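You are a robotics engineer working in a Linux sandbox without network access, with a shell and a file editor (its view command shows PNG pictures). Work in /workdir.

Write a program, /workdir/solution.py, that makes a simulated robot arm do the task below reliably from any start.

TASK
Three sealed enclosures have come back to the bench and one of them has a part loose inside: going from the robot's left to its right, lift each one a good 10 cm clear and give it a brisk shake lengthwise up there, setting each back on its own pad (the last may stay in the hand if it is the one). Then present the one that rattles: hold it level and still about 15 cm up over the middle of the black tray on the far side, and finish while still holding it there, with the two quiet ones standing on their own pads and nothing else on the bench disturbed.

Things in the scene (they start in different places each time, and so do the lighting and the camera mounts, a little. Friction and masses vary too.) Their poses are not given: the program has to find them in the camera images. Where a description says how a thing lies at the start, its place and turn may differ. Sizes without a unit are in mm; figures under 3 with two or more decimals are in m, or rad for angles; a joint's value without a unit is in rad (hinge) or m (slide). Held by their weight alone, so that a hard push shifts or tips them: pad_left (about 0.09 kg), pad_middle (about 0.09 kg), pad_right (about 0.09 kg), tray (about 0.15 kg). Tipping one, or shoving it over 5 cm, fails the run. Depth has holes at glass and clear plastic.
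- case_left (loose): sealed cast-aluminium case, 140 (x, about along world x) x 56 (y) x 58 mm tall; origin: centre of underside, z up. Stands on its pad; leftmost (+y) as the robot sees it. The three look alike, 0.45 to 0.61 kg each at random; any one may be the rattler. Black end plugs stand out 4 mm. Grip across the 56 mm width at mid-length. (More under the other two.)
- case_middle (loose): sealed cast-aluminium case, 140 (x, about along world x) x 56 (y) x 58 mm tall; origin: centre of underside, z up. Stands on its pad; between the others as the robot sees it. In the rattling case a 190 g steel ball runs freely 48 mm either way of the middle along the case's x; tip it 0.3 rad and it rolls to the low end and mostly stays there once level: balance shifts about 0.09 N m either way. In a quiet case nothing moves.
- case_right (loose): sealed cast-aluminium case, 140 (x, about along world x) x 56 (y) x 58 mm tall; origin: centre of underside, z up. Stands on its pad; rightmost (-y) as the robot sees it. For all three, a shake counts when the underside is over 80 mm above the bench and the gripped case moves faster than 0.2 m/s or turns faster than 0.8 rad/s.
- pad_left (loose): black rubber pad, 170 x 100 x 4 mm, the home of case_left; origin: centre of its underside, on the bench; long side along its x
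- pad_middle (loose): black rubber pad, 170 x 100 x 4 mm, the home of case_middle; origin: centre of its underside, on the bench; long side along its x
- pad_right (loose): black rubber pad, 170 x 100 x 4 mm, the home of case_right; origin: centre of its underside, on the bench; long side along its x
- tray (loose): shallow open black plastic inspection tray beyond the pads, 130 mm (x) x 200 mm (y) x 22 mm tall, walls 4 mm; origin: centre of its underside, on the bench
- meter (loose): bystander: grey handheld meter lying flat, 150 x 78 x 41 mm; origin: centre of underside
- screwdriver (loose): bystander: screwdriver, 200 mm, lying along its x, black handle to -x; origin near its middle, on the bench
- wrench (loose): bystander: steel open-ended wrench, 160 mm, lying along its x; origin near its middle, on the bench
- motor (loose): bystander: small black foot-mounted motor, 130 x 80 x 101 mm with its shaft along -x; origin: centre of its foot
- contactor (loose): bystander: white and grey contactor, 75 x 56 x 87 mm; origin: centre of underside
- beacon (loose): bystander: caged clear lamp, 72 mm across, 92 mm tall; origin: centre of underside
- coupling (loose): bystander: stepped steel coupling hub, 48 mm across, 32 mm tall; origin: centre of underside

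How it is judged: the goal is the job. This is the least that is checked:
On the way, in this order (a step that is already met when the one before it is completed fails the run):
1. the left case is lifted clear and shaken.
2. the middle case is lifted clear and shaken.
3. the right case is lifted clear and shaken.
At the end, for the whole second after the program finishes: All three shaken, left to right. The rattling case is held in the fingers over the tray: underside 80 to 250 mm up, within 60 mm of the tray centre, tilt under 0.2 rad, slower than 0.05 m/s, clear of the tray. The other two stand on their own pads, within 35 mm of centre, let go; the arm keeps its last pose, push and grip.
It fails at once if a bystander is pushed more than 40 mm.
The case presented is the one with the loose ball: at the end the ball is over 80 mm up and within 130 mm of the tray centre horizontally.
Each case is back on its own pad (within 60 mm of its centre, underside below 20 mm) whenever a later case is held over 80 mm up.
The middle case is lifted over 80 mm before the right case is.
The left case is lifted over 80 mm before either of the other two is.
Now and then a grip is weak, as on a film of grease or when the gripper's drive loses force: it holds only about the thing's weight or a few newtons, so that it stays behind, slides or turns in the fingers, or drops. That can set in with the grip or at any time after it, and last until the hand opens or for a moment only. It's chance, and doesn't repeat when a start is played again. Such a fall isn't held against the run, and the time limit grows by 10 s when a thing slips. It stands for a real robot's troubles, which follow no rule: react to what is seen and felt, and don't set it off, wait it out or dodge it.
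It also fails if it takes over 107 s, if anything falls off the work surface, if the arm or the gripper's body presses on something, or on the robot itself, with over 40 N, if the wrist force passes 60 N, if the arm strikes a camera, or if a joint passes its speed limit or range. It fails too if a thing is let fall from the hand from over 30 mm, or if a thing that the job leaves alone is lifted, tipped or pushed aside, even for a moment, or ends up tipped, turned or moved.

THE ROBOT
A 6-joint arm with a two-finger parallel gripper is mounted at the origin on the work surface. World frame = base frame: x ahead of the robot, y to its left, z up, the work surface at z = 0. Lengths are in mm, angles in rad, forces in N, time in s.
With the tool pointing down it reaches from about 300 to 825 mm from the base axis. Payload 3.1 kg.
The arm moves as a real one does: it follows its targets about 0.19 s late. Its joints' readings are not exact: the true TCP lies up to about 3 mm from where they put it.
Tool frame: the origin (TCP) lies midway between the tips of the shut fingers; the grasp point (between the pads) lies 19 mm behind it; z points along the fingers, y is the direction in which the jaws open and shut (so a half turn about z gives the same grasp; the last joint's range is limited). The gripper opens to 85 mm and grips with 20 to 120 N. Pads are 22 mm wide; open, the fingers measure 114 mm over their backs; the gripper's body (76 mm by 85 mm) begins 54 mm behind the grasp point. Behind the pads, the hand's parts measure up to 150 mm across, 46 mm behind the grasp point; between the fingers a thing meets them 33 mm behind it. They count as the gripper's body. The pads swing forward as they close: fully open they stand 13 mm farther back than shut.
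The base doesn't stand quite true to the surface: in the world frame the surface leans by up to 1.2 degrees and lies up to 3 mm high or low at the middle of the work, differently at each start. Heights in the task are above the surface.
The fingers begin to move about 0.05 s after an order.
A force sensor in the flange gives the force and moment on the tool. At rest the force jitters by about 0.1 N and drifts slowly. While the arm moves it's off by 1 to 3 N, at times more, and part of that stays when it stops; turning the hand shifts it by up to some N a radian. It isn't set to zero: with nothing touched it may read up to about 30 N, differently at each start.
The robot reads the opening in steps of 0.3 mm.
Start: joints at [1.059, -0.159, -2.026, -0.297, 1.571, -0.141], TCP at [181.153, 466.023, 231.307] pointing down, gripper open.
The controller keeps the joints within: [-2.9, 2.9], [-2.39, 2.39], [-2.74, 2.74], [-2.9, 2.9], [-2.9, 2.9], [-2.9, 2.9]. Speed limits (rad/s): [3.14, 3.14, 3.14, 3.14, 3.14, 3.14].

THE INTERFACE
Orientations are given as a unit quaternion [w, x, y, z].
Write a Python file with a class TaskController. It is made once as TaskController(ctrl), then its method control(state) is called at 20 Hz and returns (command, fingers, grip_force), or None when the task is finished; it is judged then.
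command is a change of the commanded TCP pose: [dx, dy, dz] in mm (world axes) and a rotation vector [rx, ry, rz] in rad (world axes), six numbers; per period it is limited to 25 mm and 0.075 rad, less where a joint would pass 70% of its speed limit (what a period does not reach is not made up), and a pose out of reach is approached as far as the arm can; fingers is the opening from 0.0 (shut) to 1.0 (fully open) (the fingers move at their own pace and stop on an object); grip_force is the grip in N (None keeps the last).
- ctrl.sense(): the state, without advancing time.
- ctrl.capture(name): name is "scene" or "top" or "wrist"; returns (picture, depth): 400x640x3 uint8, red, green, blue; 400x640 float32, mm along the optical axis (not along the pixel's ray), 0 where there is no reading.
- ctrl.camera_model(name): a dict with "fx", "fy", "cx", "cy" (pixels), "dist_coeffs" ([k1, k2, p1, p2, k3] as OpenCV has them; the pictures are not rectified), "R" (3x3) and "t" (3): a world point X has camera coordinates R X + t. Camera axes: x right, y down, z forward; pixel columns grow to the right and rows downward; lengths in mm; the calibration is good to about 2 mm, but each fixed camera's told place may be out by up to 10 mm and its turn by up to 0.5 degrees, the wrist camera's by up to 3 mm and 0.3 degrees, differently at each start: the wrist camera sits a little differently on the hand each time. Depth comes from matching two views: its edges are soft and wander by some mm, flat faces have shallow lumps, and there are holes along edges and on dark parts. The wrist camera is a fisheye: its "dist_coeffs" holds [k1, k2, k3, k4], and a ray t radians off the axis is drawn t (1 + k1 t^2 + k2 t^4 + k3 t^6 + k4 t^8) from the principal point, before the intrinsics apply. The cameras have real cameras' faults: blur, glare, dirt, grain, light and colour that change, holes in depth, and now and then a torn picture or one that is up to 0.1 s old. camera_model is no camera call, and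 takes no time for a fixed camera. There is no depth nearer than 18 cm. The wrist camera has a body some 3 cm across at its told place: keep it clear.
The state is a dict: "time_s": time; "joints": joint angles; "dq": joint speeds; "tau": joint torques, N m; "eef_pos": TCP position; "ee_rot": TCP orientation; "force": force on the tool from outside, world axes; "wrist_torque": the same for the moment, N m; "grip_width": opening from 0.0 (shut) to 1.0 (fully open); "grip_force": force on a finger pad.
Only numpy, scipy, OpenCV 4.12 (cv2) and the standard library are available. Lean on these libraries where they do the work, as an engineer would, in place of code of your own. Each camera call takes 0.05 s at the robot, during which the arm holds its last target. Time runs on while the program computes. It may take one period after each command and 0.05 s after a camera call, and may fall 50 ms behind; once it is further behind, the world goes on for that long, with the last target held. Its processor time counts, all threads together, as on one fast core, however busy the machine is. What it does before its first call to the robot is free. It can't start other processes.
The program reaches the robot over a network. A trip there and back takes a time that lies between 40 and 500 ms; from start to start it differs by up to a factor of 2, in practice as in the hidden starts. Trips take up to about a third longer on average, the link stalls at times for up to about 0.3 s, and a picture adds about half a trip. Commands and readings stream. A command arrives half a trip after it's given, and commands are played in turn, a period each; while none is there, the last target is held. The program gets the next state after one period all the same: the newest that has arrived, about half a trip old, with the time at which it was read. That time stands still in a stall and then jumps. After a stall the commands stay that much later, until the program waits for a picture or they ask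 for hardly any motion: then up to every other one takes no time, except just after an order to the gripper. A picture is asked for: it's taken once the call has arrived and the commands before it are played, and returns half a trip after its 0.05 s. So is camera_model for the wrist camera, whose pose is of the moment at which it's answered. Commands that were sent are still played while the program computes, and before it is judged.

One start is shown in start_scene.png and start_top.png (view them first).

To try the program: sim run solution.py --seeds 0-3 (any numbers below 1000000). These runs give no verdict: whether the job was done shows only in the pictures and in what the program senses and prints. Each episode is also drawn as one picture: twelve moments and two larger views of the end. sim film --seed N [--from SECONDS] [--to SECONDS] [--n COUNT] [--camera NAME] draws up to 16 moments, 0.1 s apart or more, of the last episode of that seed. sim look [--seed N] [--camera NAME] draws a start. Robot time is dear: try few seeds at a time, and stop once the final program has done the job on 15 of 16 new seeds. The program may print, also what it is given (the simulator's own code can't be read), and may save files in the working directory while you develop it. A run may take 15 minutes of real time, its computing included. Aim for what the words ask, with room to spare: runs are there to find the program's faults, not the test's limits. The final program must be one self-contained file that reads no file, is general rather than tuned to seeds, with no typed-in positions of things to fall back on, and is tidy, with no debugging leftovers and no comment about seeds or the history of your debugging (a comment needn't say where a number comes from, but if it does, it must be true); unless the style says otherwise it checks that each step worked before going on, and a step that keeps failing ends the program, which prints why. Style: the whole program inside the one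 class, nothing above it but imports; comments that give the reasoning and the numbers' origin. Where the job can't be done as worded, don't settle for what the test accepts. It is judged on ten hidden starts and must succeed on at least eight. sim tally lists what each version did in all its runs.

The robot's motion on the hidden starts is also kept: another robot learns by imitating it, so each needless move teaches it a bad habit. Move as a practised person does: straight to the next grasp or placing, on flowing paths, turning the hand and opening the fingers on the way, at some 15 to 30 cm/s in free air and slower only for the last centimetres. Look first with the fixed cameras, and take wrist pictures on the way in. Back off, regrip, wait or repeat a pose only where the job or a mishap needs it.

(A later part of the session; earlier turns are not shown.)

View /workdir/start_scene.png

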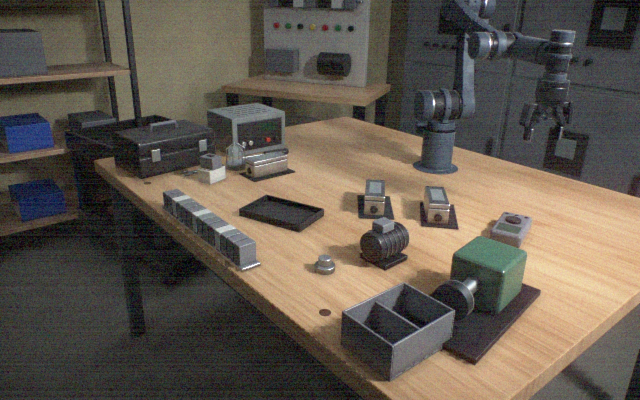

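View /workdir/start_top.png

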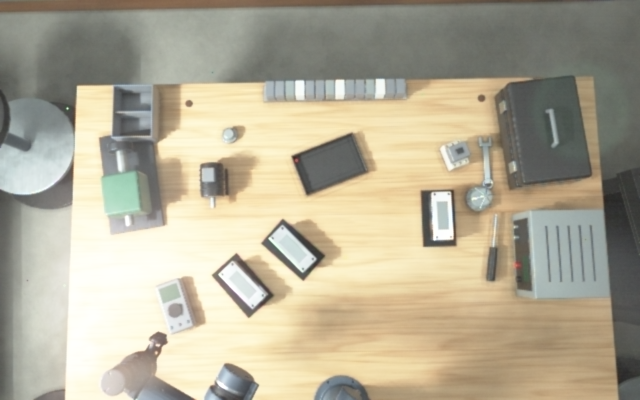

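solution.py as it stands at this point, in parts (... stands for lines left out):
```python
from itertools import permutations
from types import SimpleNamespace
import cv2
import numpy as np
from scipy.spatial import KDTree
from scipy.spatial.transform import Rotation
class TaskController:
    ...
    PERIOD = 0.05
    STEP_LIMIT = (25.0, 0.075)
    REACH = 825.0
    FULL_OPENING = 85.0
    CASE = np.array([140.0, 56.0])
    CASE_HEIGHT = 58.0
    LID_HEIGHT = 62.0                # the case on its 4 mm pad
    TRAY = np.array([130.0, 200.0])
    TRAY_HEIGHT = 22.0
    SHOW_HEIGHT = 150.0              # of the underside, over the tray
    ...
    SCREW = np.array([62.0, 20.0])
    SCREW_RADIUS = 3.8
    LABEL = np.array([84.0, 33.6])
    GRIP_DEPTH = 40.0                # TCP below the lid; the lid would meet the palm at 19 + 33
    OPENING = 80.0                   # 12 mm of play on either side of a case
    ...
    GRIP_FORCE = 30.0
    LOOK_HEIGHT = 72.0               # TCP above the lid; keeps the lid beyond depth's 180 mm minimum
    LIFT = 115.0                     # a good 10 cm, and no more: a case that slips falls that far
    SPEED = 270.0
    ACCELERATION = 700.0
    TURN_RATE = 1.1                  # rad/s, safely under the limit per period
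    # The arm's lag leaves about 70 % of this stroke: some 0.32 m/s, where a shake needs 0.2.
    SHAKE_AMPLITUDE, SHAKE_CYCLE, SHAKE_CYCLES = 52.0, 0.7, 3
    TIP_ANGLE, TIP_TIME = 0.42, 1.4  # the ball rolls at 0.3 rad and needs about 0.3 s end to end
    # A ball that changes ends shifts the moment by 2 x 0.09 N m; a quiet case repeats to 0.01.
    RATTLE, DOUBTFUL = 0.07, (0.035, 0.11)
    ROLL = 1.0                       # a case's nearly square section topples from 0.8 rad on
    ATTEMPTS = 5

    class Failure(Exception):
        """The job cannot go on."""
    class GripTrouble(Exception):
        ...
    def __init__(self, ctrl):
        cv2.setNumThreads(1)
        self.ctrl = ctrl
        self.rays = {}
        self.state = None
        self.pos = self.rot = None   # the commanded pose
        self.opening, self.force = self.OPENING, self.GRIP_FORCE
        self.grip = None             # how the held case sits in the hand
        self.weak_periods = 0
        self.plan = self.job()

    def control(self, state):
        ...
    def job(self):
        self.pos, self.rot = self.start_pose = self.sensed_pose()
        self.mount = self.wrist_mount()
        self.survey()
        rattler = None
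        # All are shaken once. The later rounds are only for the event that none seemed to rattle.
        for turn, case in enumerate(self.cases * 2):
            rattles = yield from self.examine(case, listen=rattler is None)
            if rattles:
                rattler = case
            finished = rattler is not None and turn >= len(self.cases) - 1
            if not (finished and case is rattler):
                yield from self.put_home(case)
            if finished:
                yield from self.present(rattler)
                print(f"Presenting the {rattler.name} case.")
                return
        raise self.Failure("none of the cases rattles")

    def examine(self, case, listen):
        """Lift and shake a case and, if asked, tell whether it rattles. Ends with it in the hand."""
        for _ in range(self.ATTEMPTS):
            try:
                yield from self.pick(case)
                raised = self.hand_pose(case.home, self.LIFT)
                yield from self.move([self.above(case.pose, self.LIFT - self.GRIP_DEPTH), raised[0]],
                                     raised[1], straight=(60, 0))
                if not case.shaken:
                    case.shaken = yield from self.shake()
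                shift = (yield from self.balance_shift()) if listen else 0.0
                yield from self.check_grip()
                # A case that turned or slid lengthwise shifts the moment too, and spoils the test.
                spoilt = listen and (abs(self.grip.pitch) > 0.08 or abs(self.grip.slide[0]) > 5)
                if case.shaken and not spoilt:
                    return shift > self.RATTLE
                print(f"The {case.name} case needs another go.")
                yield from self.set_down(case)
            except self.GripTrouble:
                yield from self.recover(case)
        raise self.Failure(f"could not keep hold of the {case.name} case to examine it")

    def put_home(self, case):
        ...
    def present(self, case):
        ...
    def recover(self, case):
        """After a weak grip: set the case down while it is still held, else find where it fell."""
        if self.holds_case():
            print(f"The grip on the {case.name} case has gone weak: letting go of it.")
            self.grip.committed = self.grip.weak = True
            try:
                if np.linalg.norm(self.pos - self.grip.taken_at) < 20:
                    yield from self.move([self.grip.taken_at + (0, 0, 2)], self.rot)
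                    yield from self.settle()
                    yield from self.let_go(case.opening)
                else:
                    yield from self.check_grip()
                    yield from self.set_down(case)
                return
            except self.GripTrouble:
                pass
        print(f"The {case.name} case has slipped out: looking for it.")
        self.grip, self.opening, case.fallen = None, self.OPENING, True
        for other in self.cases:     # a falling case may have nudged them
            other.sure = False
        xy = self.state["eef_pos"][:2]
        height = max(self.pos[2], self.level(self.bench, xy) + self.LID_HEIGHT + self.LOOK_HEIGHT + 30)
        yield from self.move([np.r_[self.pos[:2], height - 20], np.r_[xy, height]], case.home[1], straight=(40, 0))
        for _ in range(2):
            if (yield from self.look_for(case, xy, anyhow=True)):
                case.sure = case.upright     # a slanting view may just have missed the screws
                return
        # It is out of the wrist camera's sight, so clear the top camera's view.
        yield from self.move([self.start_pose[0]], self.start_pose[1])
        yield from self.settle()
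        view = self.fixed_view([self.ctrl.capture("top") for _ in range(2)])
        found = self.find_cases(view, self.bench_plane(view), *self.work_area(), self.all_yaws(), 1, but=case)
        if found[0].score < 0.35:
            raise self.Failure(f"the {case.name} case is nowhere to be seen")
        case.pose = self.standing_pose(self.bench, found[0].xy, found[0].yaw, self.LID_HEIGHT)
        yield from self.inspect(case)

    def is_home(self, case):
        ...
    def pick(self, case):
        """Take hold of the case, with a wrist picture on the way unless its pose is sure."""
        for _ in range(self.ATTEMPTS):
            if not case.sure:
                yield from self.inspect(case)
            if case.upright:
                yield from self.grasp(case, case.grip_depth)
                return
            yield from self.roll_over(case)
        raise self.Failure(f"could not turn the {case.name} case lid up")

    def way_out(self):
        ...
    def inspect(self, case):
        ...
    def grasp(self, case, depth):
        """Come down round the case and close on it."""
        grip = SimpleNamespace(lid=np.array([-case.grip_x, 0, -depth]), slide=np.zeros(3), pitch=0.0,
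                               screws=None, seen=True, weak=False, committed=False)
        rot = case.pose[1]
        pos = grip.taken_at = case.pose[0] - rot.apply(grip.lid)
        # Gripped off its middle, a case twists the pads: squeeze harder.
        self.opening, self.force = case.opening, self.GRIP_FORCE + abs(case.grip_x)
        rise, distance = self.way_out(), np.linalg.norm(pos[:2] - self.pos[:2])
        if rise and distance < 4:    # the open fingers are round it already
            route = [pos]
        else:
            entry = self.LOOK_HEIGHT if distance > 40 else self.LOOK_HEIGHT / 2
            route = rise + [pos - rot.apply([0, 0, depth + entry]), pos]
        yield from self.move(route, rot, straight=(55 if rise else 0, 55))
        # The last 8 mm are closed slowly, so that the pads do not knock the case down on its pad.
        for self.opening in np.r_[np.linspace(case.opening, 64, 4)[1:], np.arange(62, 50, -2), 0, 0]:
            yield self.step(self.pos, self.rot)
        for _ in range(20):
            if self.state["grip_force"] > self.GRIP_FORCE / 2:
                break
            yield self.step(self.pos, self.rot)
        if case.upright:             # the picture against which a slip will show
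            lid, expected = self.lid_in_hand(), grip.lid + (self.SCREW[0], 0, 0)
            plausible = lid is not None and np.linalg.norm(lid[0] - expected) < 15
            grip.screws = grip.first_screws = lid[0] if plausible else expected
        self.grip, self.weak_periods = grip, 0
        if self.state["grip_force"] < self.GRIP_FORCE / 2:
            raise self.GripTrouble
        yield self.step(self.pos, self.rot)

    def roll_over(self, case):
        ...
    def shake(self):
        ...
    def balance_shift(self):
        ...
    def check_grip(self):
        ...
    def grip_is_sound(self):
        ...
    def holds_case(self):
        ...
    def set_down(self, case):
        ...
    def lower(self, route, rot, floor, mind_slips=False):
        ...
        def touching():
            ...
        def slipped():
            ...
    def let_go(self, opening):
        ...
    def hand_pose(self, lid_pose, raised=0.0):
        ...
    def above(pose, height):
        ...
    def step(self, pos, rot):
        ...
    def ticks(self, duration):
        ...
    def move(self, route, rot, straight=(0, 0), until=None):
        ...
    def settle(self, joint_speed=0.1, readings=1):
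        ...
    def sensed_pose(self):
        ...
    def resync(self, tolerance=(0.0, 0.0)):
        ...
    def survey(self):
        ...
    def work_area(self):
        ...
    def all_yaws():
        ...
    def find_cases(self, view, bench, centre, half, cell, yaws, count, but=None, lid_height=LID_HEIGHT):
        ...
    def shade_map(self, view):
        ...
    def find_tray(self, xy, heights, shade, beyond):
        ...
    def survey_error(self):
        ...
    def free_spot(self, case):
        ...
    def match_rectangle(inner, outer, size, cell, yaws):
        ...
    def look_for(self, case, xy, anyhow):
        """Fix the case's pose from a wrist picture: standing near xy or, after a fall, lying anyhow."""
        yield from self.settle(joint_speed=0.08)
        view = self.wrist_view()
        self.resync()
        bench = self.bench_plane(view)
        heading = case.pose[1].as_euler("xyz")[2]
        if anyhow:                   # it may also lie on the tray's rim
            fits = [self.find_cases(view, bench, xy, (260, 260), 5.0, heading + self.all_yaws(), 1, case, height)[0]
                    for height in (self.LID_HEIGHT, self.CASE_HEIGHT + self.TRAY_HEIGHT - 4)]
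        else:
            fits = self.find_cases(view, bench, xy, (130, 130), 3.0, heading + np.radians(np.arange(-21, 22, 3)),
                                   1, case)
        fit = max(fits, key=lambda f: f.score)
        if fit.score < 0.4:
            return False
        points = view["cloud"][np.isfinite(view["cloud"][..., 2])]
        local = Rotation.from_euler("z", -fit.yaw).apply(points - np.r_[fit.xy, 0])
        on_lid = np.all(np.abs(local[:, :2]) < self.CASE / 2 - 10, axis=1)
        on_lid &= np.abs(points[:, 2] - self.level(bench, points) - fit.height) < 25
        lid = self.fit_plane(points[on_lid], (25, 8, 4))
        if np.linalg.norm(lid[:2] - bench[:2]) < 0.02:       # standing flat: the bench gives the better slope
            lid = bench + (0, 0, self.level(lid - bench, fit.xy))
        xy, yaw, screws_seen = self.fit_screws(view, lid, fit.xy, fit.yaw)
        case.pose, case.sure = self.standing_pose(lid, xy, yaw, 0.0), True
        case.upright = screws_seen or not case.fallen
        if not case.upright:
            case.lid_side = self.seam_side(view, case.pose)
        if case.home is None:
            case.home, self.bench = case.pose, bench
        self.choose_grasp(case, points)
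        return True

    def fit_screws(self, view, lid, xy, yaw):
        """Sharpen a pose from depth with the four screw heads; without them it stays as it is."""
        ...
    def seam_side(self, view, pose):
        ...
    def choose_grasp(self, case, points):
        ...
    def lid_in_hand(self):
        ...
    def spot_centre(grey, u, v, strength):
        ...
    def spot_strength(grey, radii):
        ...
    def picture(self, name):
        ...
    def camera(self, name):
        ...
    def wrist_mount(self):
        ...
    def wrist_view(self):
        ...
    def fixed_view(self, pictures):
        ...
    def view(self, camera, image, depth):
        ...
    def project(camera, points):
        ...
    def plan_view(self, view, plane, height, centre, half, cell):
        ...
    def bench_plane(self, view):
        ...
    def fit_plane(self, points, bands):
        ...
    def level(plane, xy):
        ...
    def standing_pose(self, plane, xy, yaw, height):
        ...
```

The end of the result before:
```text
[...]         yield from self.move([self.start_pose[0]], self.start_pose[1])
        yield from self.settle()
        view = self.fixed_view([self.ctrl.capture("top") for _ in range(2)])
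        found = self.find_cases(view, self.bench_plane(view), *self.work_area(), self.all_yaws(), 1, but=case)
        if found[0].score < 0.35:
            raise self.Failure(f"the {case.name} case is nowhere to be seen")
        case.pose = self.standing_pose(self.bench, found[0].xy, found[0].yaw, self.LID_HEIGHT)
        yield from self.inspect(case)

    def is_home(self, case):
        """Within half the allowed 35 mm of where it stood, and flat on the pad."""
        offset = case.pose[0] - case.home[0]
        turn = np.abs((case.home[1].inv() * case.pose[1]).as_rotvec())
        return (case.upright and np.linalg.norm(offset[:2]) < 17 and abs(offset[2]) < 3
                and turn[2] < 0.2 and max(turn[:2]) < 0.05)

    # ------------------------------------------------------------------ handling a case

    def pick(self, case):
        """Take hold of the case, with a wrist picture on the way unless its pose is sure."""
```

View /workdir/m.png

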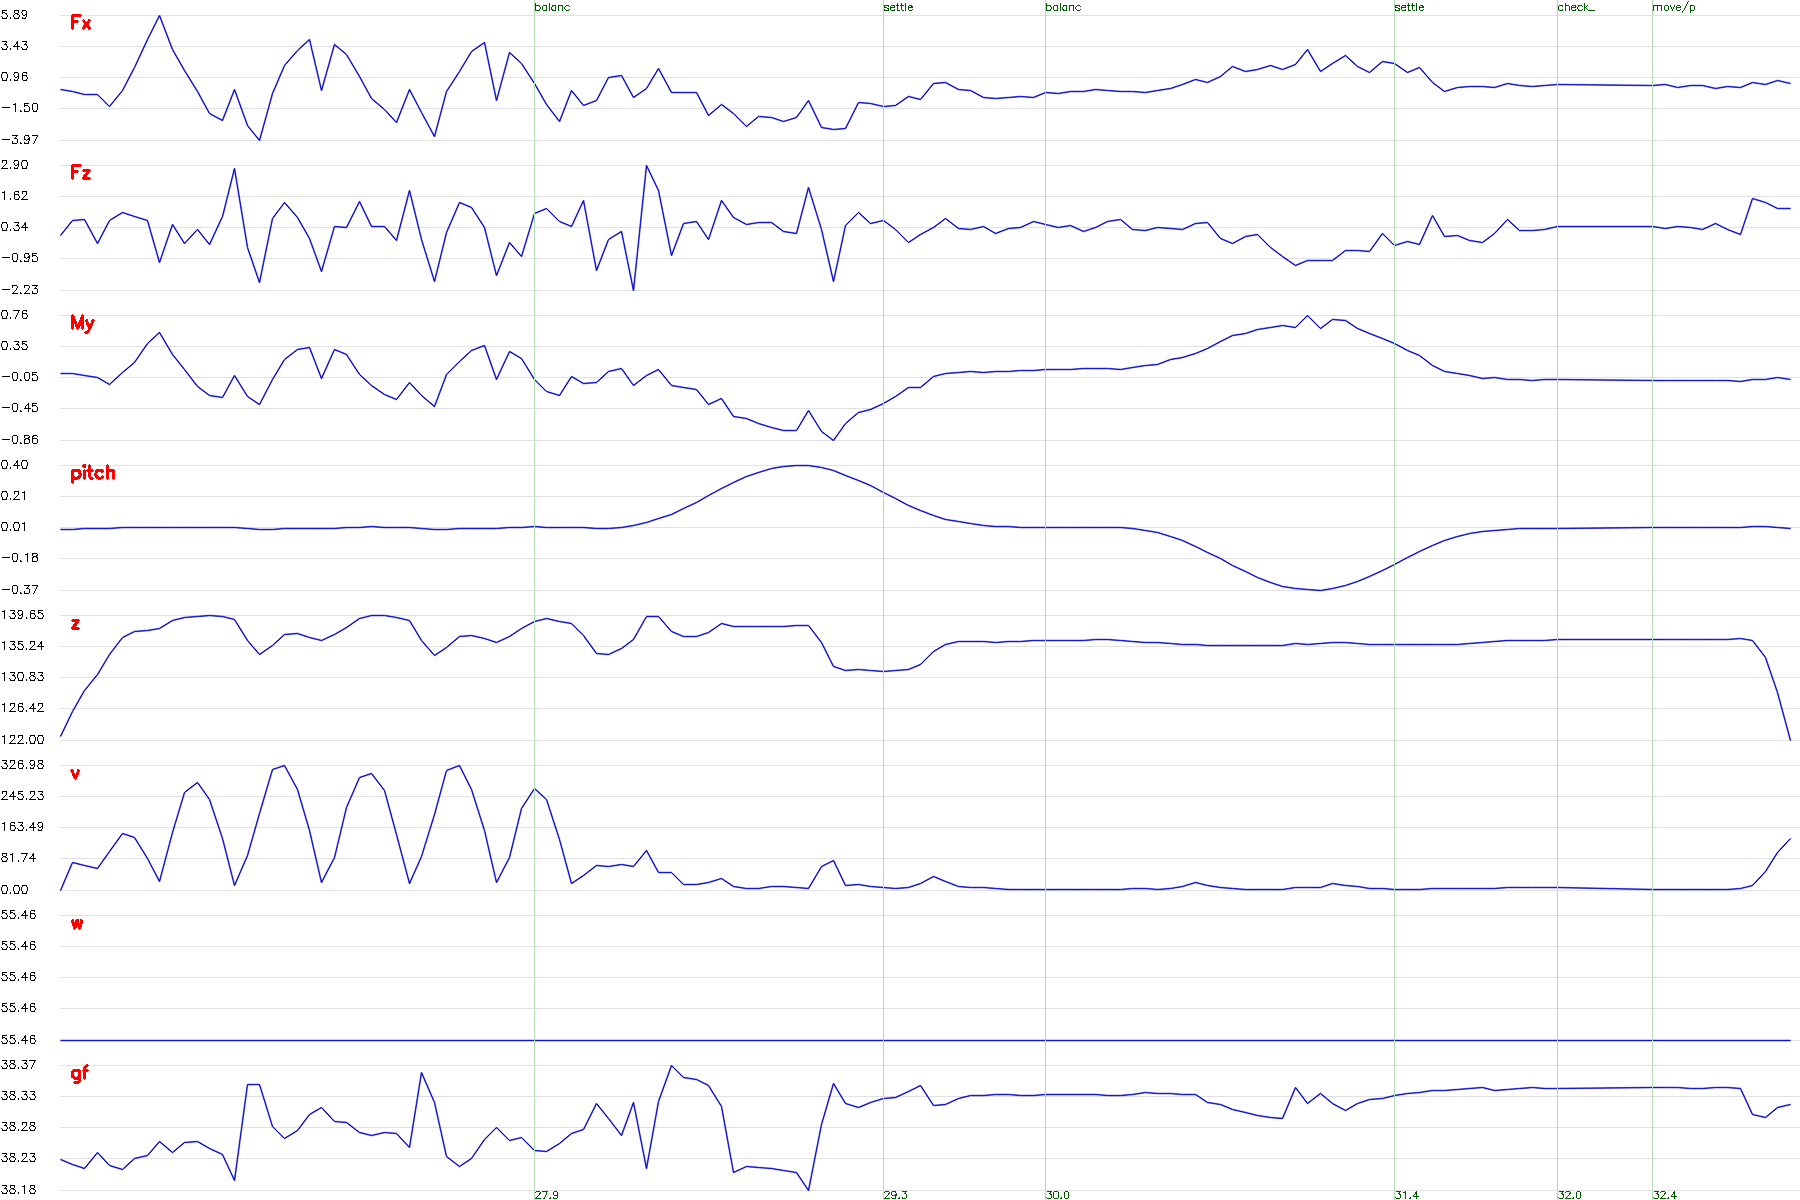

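```bash
cd /workdir; python3 - <<'E'
s=open('solution.py').read()
def rep(a,b):
    global s
    assert s.count(a)==1,a
    s=s.replace(a,b)
rep('''                if np.linalg.norm(self.pos - self.grip.taken_at) < 20:
                    yield from self.move([self.grip.taken_at + (0, 0, 2)], self.rot)
                    yield from self.settle()
''','''                if np.linalg.norm(self.pos - self.grip.taken_at) < 20:   # hardly lifted: back where it was
                    yield from self.lower([self.pos], self.rot, floor=self.grip.taken_at[2] + 2)
''')
rep('''        for _ in range(20):
            if self.state["grip_force"] > self.GRIP_FORCE / 2:
                break
            yield self.step(self.pos, self.rot)
        if case.upright: ''','''        if case.upright: ''')
rep('''        self.grip, self.weak_periods = grip, 0
''','''        for _ in self.ticks(0.7):
            if self.state["grip_force"] > self.GRIP_FORCE / 2:
                break
            yield self.step(self.pos, self.rot)
        self.grip, self.weak_periods = grip, 0
''')
rep('''                if case.shaken and not spoilt:
''','''                if case.shaken and not spoilt:
                    balance = f"; its balance shifts by {shift:.2f} N m" if listen else ""
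                    print(f"The {case.name} case is shaken{balance}.")
''')
rep('''            case.home, self.bench = case.pose, bench
''','''            case.home, self.bench = case.pose, bench
            for other in self.cases:                         # those still to come share the top camera's error
                if other.home is None:
                    other.pose = self.standing_pose(bench, other.surveyed + self.survey_error(),
                                                    other.pose[1].as_euler("xyz")[2], self.LID_HEIGHT)
''')
rep("The later rounds are only","The second round is only")
rep("a quiet case repeats to 0.01.","a quiet case repeats to 0.03.")
rep("        self.plan = self.job()","        self.start_pose = self.mount = self.bench = self.cases = self.tray = self.clutter = None\n        self.plan = self.job()")
rep("self.pos, self.rot = self.start_pose = self.sensed_pose()","self.start_pose = self.sensed_pose()\n        self.pos, self.rot = self.start_pose")
open('solution.py','w').write(s)
E
sim run solution.py --seeds 200-207 > r2.txt; grep -vE "printed" r2.txt | sed 's/peaks.*limit)//'
```

```text
seed 200: ran (48.11 s, 0.17 s of it while the program computed)
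  : {'wrist_N': 16.15, 'joint_speed': 0.56}
    The left case is shaken; its balance shifts by -0.01 N m.
    The case has moved in the fingers: 1 mm along, 2 mm down, 0.00 rad.
    The middle case is shaken; its balance shifts by 0.16 N m.
    The right case has slipped out: looking for it.
    The right case is shaken.
    Presenting the middle case.
seed 201: ran (40.9 s, 0.13 s of it while the program computed)
  : {'wrist_N': 10.15, 'joint_speed': 0.54}
    The left case is shaken; its balance shifts by -0.00 N m.
    The middle case is shaken; its balance shifts by 0.01 N m.
    The right case is shaken; its balance shifts by 0.17 N m.
    Presenting the right case.
seed 202: ran (45.92 s, 0.16 s of it while the program computed)
  : {'wrist_N': 12.82, 'joint_speed': 0.53}
    The left case is shaken; its balance shifts by -0.02 N m.
    The middle case has slipped out: looking for it.
    The case has moved in the fingers: -1 mm along, 5 mm down, 0.01 rad.
    The middle case is shaken; its balance shifts by -0.01 N m.
    The right case is shaken; its balance shifts by 0.16 N m.
    Presenting the right case.
seed 203: ran (48.48 s, 0.13 s of it while the program computed)
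  : {'wrist_N': 14.62, 'joint_speed': 0.56}
    The left case is shaken; its balance shifts by 0.01 N m.
    The grip on the middle case has gone weak: letting go of it.
    The case has moved in the fingers: 3 mm along, 4 mm down, 0.02 rad.
    The middle case is shaken; its balance shifts by 0.19 N m.
    The right case is shaken.
    The case has moved in the fingers: 2 mm along, 2 mm down, 0.02 rad.
    Presenting the middle case.
seed 204: ran (47.75 s, 0.14 s of it while the program computed)
  : {'wrist_N': 24.51, 'joint_speed': 0.56}
    The left case is shaken; its balance shifts by -0.04 N m.
    The middle case is shaken; its balance shifts by -0.02 N m.
    The case has moved in the fingers: 2 mm along, 5 mm down, 0.02 rad.
    The right case is shaken; its balance shifts by 0.14 N m.
    Presenting the right case.
seed 205: ran (42.97 s, 0.11 s of it while the program computed)
  : {'wrist_N': 18.73, 'joint_speed': 0.53}
    The left case is shaken; its balance shifts by 0.00 N m.
    The middle case is shaken; its balance shifts by 0.18 N m.
    The right case is shaken.
    Presenting the middle case.
seed 206: ran (42.28 s, 0.1 s of it while the program computed)
  : {'wrist_N': 17.29, 'joint_speed': 0.53}
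    The left case is shaken; its balance shifts by -0.01 N m.
    The middle case is shaken; its balance shifts by -0.03 N m.
    The right case is shaken; its balance shifts by 0.15 N m.
    Presenting the right case.
seed 207: ran (40.7 s, 0.13 s of it while the program computed)
  : {'wrist_N': 15.92, 'joint_speed': 0.54}
    The left case is shaken; its balance shifts by 0.17 N m.
    The middle case is shaken.
    The right case is shaken.
    Presenting the left case.
seed 200 drawn, picture: /workdir/pics/film_44_200.png
seed 201 drawn, picture: /workdir/pics/film_44_201.png
seed 202 drawn, picture: /workdir/pics/film_44_202.png
seed 203 drawn, picture: /workdir/pics/film_44_203.png
seed 204 drawn, picture: /workdir/pics/film_44_204.png
seed 205 drawn, picture: /workdir/pics/film_44_205.png
seed 206 drawn, picture: /workdir/pics/film_44_206.png
seed 207 drawn, picture: /workdir/pics/film_44_207.png
8 run
```

```bash
cd /workdir; cat > ends.py <<'E'
import sys,cv2,numpy as np
I=[cv2.putText(cv2.resize(cv2.imread(f)[675:],(960,360)),f[-7:-4],(400,30),0,1,(0,0,255),2) for f in sys.argv[1:]]
cv2.imwrite('m.png',np.vstack([np.hstack(I[k:k+2]) for k in range(0,len(I),2)]))
E
python3 ends.py pics/film_44_20?.png; sed -n 1,75p solution.py; sed -n 222,470p solution.py
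```

View /workdir/m.png

```text
from itertools import permutations
from types import SimpleNamespace

import cv2
import numpy as np
from scipy.spatial import KDTree
from scipy.spatial.transform import Rotation


class TaskController:
    """Shakes three sealed cases in turn and holds the one with the loose ball over the tray.

    The top camera finds the cases and the tray; one wrist picture on the way in makes each grasp
    exact. After its shake a case is tipped either way: a loose ball then rests at opposite ends,
    which shows in the wrist moment. The wrist camera also tells whether a case has moved in the
    fingers. The job is a generator that yields one command per period.

    Units are mm, rad, N and s. A pose is a pair (position, Rotation). A case's pose is the middle
    of its lid, turned like the hand that grips it: x lengthwise, z down.
    """

    # From the task's description.
    PERIOD = 0.05
    STEP_LIMIT = (25.0, 0.075)
    REACH = 825.0
    FULL_OPENING = 85.0
    CASE = np.array([140.0, 56.0])
    CASE_HEIGHT = 58.0
    LID_HEIGHT = 62.0                # the case on its 4 mm pad
    TRAY = np.array([130.0, 200.0])
    TRAY_HEIGHT = 22.0
    SHOW_HEIGHT = 150.0              # of the underside, over the tray

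    # The lid's markings, measured in wrist pictures: four dark screw heads and a central label.
    SCREW = np.array([62.0, 20.0])
    SCREW_RADIUS = 3.8
    LABEL = np.array([84.0, 33.6])

    GRIP_DEPTH = 40.0                # TCP below the lid; the lid would meet the palm at 19 + 33
    OPENING = 80.0                   # 12 mm of play on either side of a case
    # Several times what a 6 N case needs. The pads swing forward as they close, and a hard grip
    # presses the case down with nearly all the force that the wrist may take.
    GRIP_FORCE = 30.0
    LOOK_HEIGHT = 72.0               # TCP above the lid; keeps the lid beyond depth's 180 mm minimum
    LIFT = 115.0                     # a good 10 cm, and no more: a case that slips falls that far
    SPEED = 270.0
    ACCELERATION = 700.0
    TURN_RATE = 1.1                  # rad/s, safely under the limit per period
    # The arm's lag leaves about 70 % of this stroke: some 0.32 m/s, where a shake needs 0.2.
    SHAKE_AMPLITUDE, SHAKE_CYCLE, SHAKE_CYCLES = 52.0, 0.7, 3
    TIP_ANGLE, TIP_TIME = 0.42, 1.4  # the ball rolls at 0.3 rad and needs about 0.3 s end to end
    # A ball that changes ends shifts the moment by 2 x 0.09 N m; a quiet case repeats to 0.03.
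    RATTLE, DOUBTFUL = 0.07, (0.035, 0.11)
    ROLL = 1.0                       # a case's nearly square section topples from 0.8 rad on
    ATTEMPTS = 5

    class Failure(Exception):
        """The job cannot go on."""

    class GripTrouble(Exception):
        """The case has left the fingers, or their force has gone."""

    def __init__(self, ctrl):
        cv2.setNumThreads(1)
        self.ctrl = ctrl
        self.rays = {}
        self.state = None
        self.pos = self.rot = None   # the commanded pose
        self.opening, self.force = self.OPENING, self.GRIP_FORCE
        self.grip = None             # how the held case sits in the hand
        self.weak_periods = 0
        self.start_pose = self.mount = self.bench = self.cases = self.tray = self.clutter = None
        self.plan = self.job()

    def control(self, state):
            if case.upright:
                yield from self.grasp(case, case.grip_depth)
                return
            yield from self.roll_over(case)
        raise self.Failure(f"could not turn the {case.name} case lid up")

    def way_out(self):
        """The corner over which the open hand leaves a case, if it is down at one."""
        lid = self.level(self.bench, self.pos) + self.LID_HEIGHT
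        return [np.r_[self.pos[:2], lid + self.LOOK_HEIGHT]] if self.pos[2] < lid + self.LOOK_HEIGHT / 2 else []

    def inspect(self, case):
        """Go over the case and fix its pose with the wrist camera."""
        rise = self.way_out()
        yield from self.move(rise + [self.above(case.pose, self.LOOK_HEIGHT)], case.pose[1],
                             straight=(55 if rise else 0, 0))
        for anyhow in (False, False, True):
            if (yield from self.look_for(case, case.pose[0][:2], anyhow)):
                return
        raise self.Failure(f"the wrist camera cannot find the {case.name} case")

    def grasp(self, case, depth):
        """Come down round the case and close on it."""
        grip = SimpleNamespace(lid=np.array([-case.grip_x, 0, -depth]), slide=np.zeros(3), pitch=0.0,
                               screws=None, seen=True, weak=False, committed=False)
        rot = case.pose[1]
        pos = grip.taken_at = case.pose[0] - rot.apply(grip.lid)
        # Gripped off its middle, a case twists the pads: squeeze harder.
        self.opening, self.force = case.opening, self.GRIP_FORCE + abs(case.grip_x)
        rise, distance = self.way_out(), np.linalg.norm(pos[:2] - self.pos[:2])
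        if rise and distance < 4:    # the open fingers are round it already
            route = [pos]
        else:
            entry = self.LOOK_HEIGHT if distance > 40 else self.LOOK_HEIGHT / 2
            route = rise + [pos - rot.apply([0, 0, depth + entry]), pos]
        yield from self.move(route, rot, straight=(55 if rise else 0, 55))
        # The last 8 mm are closed slowly, so that the pads do not knock the case down on its pad.
        for self.opening in np.r_[np.linspace(case.opening, 64, 4)[1:], np.arange(62, 50, -2), 0, 0]:
            yield self.step(self.pos, self.rot)
        if case.upright:             # the picture against which a slip will show
            lid, expected = self.lid_in_hand(), grip.lid + (self.SCREW[0], 0, 0)
            plausible = lid is not None and np.linalg.norm(lid[0] - expected) < 15
            grip.screws = grip.first_screws = lid[0] if plausible else expected
        for _ in self.ticks(0.7):
            if self.state["grip_force"] > self.GRIP_FORCE / 2:
                break
            yield self.step(self.pos, self.rot)
        self.grip, self.weak_periods = grip, 0
        if self.state["grip_force"] < self.GRIP_FORCE / 2:
            raise self.GripTrouble
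        yield self.step(self.pos, self.rot)

    def roll_over(self, case):
        """Give a case that fell on its side or lid a quarter turn about its length, towards lid up.

        On a free part of the bench it is stood on an edge, past its balance, and let topple.
        """
        print(f"The {case.name} case has fallen over: rolling it back.")
        xy, yaw = self.free_spot(case)
        depth = 27.0                 # shallow, so that the lower finger stays off the bench
        yield from self.grasp(case, depth)
        self.grip.committed, self.force = True, 2 * self.GRIP_FORCE
        half = self.CASE_HEIGHT / 2
        centre, flat = self.standing_pose(self.bench, xy, yaw, half * (np.sin(self.ROLL) + np.cos(self.ROLL)))
        rot = flat * Rotation.from_rotvec([-case.lid_side * self.ROLL, 0, 0])
        pos = centre + rot.apply([case.grip_x, 0, depth - half])
        yield from self.move([np.r_[self.pos[:2], pos[2] + self.LIFT], pos + (0, 0, self.LIFT), pos + (0, 0, 50)],
                             rot, straight=(70, 20))
        yield from self.settle(joint_speed=0.04)
        self.resync(tolerance=(6.0, 0.03))
        yield from self.lower([pos + (0, 0, 10)], rot, floor=pos[2] - 10)
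        yield from self.let_go(self.CASE_HEIGHT + 8)
        yield from self.move([self.pos - rot.apply([0, 0, 80])], rot)
        self.opening = self.OPENING
        xy = xy - flat.apply([0, case.lid_side * half, 0])[:2]
        case.pose, case.sure = self.standing_pose(self.bench, xy, yaw, self.CASE_HEIGHT), False

    def shake(self):
        """Shake to and fro along the case; tell whether the hand really went fast enough."""
        centre, axis = self.pos, self.rot.apply([1, 0, 0])
        duration = self.SHAKE_CYCLE * self.SHAKE_CYCLES
        fast = 0
        for t in self.ticks(duration):
            swell = np.sin(np.pi / 2 * min(1, min(t, duration - t) / (self.SHAKE_CYCLE / 2))) ** 2
            before = self.state
            yield self.step(centre + axis * self.SHAKE_AMPLITUDE * swell * np.sin(2 * np.pi * t / self.SHAKE_CYCLE),
                            self.rot)
            travel = np.linalg.norm(self.state["eef_pos"] - before["eef_pos"])
            fast += travel > 230 * max(self.state["time_s"] - before["time_s"], self.PERIOD)
        return fast >= 3

    def balance_shift(self):
        """Tip the case either way and compare the moment about the jaws' axis once it is level again.

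        Both readings are taken in one pose, so the sensor's offset and the case's weight cancel.
        """
        level, shifts = self.rot, []
        for _ in range(2):
            moments = []
            for side in (1, -1):
                for t in self.ticks(self.TIP_TIME):
                    angle = side * self.TIP_ANGLE * np.sin(np.pi * t / self.TIP_TIME) ** 2
                    yield self.step(self.pos, level * Rotation.from_rotvec([0, angle, 0]))
                states = yield from self.settle(joint_speed=0.08, readings=3)
                moments.append(np.median([s["wrist_torque"] @ level.apply([0, 1, 0]) for s in states]))
            shifts.append(moments[0] - moments[1])
            if not self.DOUBTFUL[0] < abs(shifts[-1]) < self.DOUBTFUL[1]:
                return shifts[-1]
        return np.mean(shifts)

    def check_grip(self):
        """Update from a wrist picture how the case sits in the fingers; tell whether it has moved."""
        yield from self.settle(joint_speed=0.3)
        grip, moved = self.grip, False
        lid = None if grip.screws is None else self.lid_in_hand() or self.lid_in_hand()
        grip.seen = lid is not None
        if grip.seen:
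            # The screws repeat to about 0.3 mm but the pitch is only good to 0.05 rad, so the
            # pitch is believed no further than the screws' travel makes likely.
            travel = np.linalg.norm((lid[0] - grip.screws)[[0, 2]])
            moved = travel > 1.5
            if moved:
                grip.screws = lid[0]
                grip.pitch += np.clip(lid[1] - grip.pitch, -travel / 35, travel / 35)
                arm = np.array([self.SCREW[0], 0, 0])
                swing = Rotation.from_rotvec([0, grip.pitch, 0]).apply(arm) - arm
                grip.slide = (grip.screws - grip.first_screws - swing) * (1, 0, 1)
                print(f"The case has moved in the fingers: {grip.slide[0]:.0f} mm along, "
                      f"{grip.slide[2]:.0f} mm down, {grip.pitch:.2f} rad.")
        self.resync(tolerance=(6.0, 0.03))
        yield self.step(self.pos, self.rot)
        return moved

    def grip_is_sound(self):
        """At least half of the pads still bear on the case, near its middle."""
        return abs(self.grip.slide[0]) < 25 and self.grip.slide[2] < 15 and abs(self.grip.pitch) < 0.25

    def holds_case(self):
        return self.grip is not None and self.state["grip_width"] * self.FULL_OPENING > self.CASE[1] - 8

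    def set_down(self, case):
        """Lower the case on to its pad and let go; tell whether it was felt to arrive."""
        grip, felt = self.grip, None
        grip.committed = True
        for attempt in range(3):
            # The last stretch is crept, and is as long as the case's seat in the fingers is uncertain.
            slip = np.linalg.norm(grip.slide) + self.SCREW[0] * abs(grip.pitch)
            margin = 30.0 if not grip.seen else 7.0 if grip.weak else 2.0 + min(slip, 5.0)
            pos, rot = self.hand_pose(case.home, margin)
            route = [pos]
            if np.linalg.norm(pos[:2] - self.pos[:2]) > 12:
                route.insert(0, np.r_[pos[:2], min(self.pos[2], pos[2] + self.LIFT)])
            # In a weak grip the case slides up unfelt; by this height it stands for certain.
            floor = min(pos[2] - margin, case.home[0][2] + grip.lid[2]) - 7
            felt = yield from self.lower(route, rot, floor, mind_slips=attempt < 2)
            if felt is not None:
                break
            yield from self.check_grip()
        yield from self.let_go(self.OPENING)
        case.pose, case.sure = case.home, felt and margin < 7 and case.grip_x == 0
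        return felt

    def lower(self, route, rot, floor, mind_slips=False):
        """Follow the route, then creep down until the case touches (True) or to the floor (False).

        A slip on the way, which shows as a step in the pads' force, ends the descent (None).
        """
        start = self.state

        def touching():
            # More than the sensor's error in motion; the height rules out the jolt of setting off.
            return self.state["force"][2] - start["force"][2] > 4.5 and self.state["eef_pos"][2] < route[-1][2] + 35

        def slipped():
            return mind_slips and abs(self.state["grip_force"] - start["grip_force"]) > 6 and not touching()

        yield from self.move(route, rot, straight=(0, 40), until=lambda: touching() or slipped())
        for _ in self.ticks(20):
            lead = self.state["eef_pos"][2] - self.pos[2]
            if slipped():
                if self.pos[2] < route[-1][2] + 15:
                    yield self.step(self.pos + (0, 0, 15), self.rot)
                return None
            if touching() and lead <= 5:
                return True
            if touching():           # early: take back what the arm has yet to descend, and feel again
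                pos = self.pos + (0, 0, lead - 2)
                for _ in self.ticks(0.6):
                    yield self.step(pos, self.rot)
            elif self.pos[2] < floor:
                return False
            else:
                # The arm is stiff (about 10 N/mm) and a touch is heard of half a second late. Keeping
                # the command within 3.5 mm of the arm bounds the force, however slow the link is.
                resting = np.abs(self.state["dq"]).max() < 0.01 and lead < 8
                yield self.step(self.pos - (0, 0, 0.35 if lead < 3.5 else 0.1 if resting else 0.0), self.rot)
        raise self.Failure("the hand does not come down")

    def let_go(self, opening):
        held = self.state["grip_width"]
        self.grip, self.opening = None, opening
        for _ in self.ticks(2):
            yield self.step(self.pos, self.rot)
            if (self.state["grip_width"] - held) * self.FULL_OPENING > 3:
                return
        raise self.Failure("the fingers do not open")

    def hand_pose(self, lid_pose, raised=0.0):
        """The hand's pose that puts the held case at the given pose, or that much above it."""
        rot = lid_pose[1] * Rotation.from_rotvec([0, -self.grip.pitch, 0])
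        return self.above(lid_pose, raised) - rot.apply(self.grip.lid + self.grip.slide), rot

    @staticmethod
    def above(pose, height):
        return pose[0] + (0, 0, height)

    # ------------------------------------------------------------------ motion

    def step(self, pos, rot):
        """The command for one period towards a pose. Also watches the grip."""
        if self.grip is not None:
            weak = self.state["grip_force"] < self.GRIP_FORCE / 2 and not self.grip.committed
            self.weak_periods = self.weak_periods + 1 if weak else 0
            if not self.holds_case() or self.weak_periods > 3:
                raise self.GripTrouble
        shift, turn = pos - self.pos, (rot * self.rot.inv()).as_rotvec()
        shift = shift / max(1, np.linalg.norm(shift) / self.STEP_LIMIT[0])
        turn = turn / max(1, np.linalg.norm(turn) / self.STEP_LIMIT[1])
        self.pos, self.rot = self.pos + shift, Rotation.from_rotvec(turn) * self.rot
        return np.r_[shift, turn], float(self.opening / self.FULL_OPENING), self.force

    def ticks(self, duration):
        return np.linspace(0, duration, max(1, round(duration / self.PERIOD)) + 1)[1:]

    def move(self, route, rot, straight=(0, 0), until=None):
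        """One flowing move by way of the route's rounded corners, slowing over the last centimetres.

        The hand turns on the way, except over the first and last lengths given in `straight`.
        """
        corners = [self.pos]
        for point in route[:-1]:
            if min(np.linalg.norm(point - corners[-1]), np.linalg.norm(point - route[-1])) > 3:
                corners.append(point)
        corners.append(route[-1])
        path, u = [corners[0]], np.linspace(0, 1, 15)[:, None]
        for a, b, c in zip(corners, corners[1:], corners[2:]):
            start, end = (b + (p - b) * min(0.5, 60 / np.linalg.norm(p - b)) for p in (a, c))
            path.extend((1 - u) ** 2 * start + 2 * u * (1 - u) * b + u ** 2 * end)
        path = np.array(path + [corners[-1]])
```

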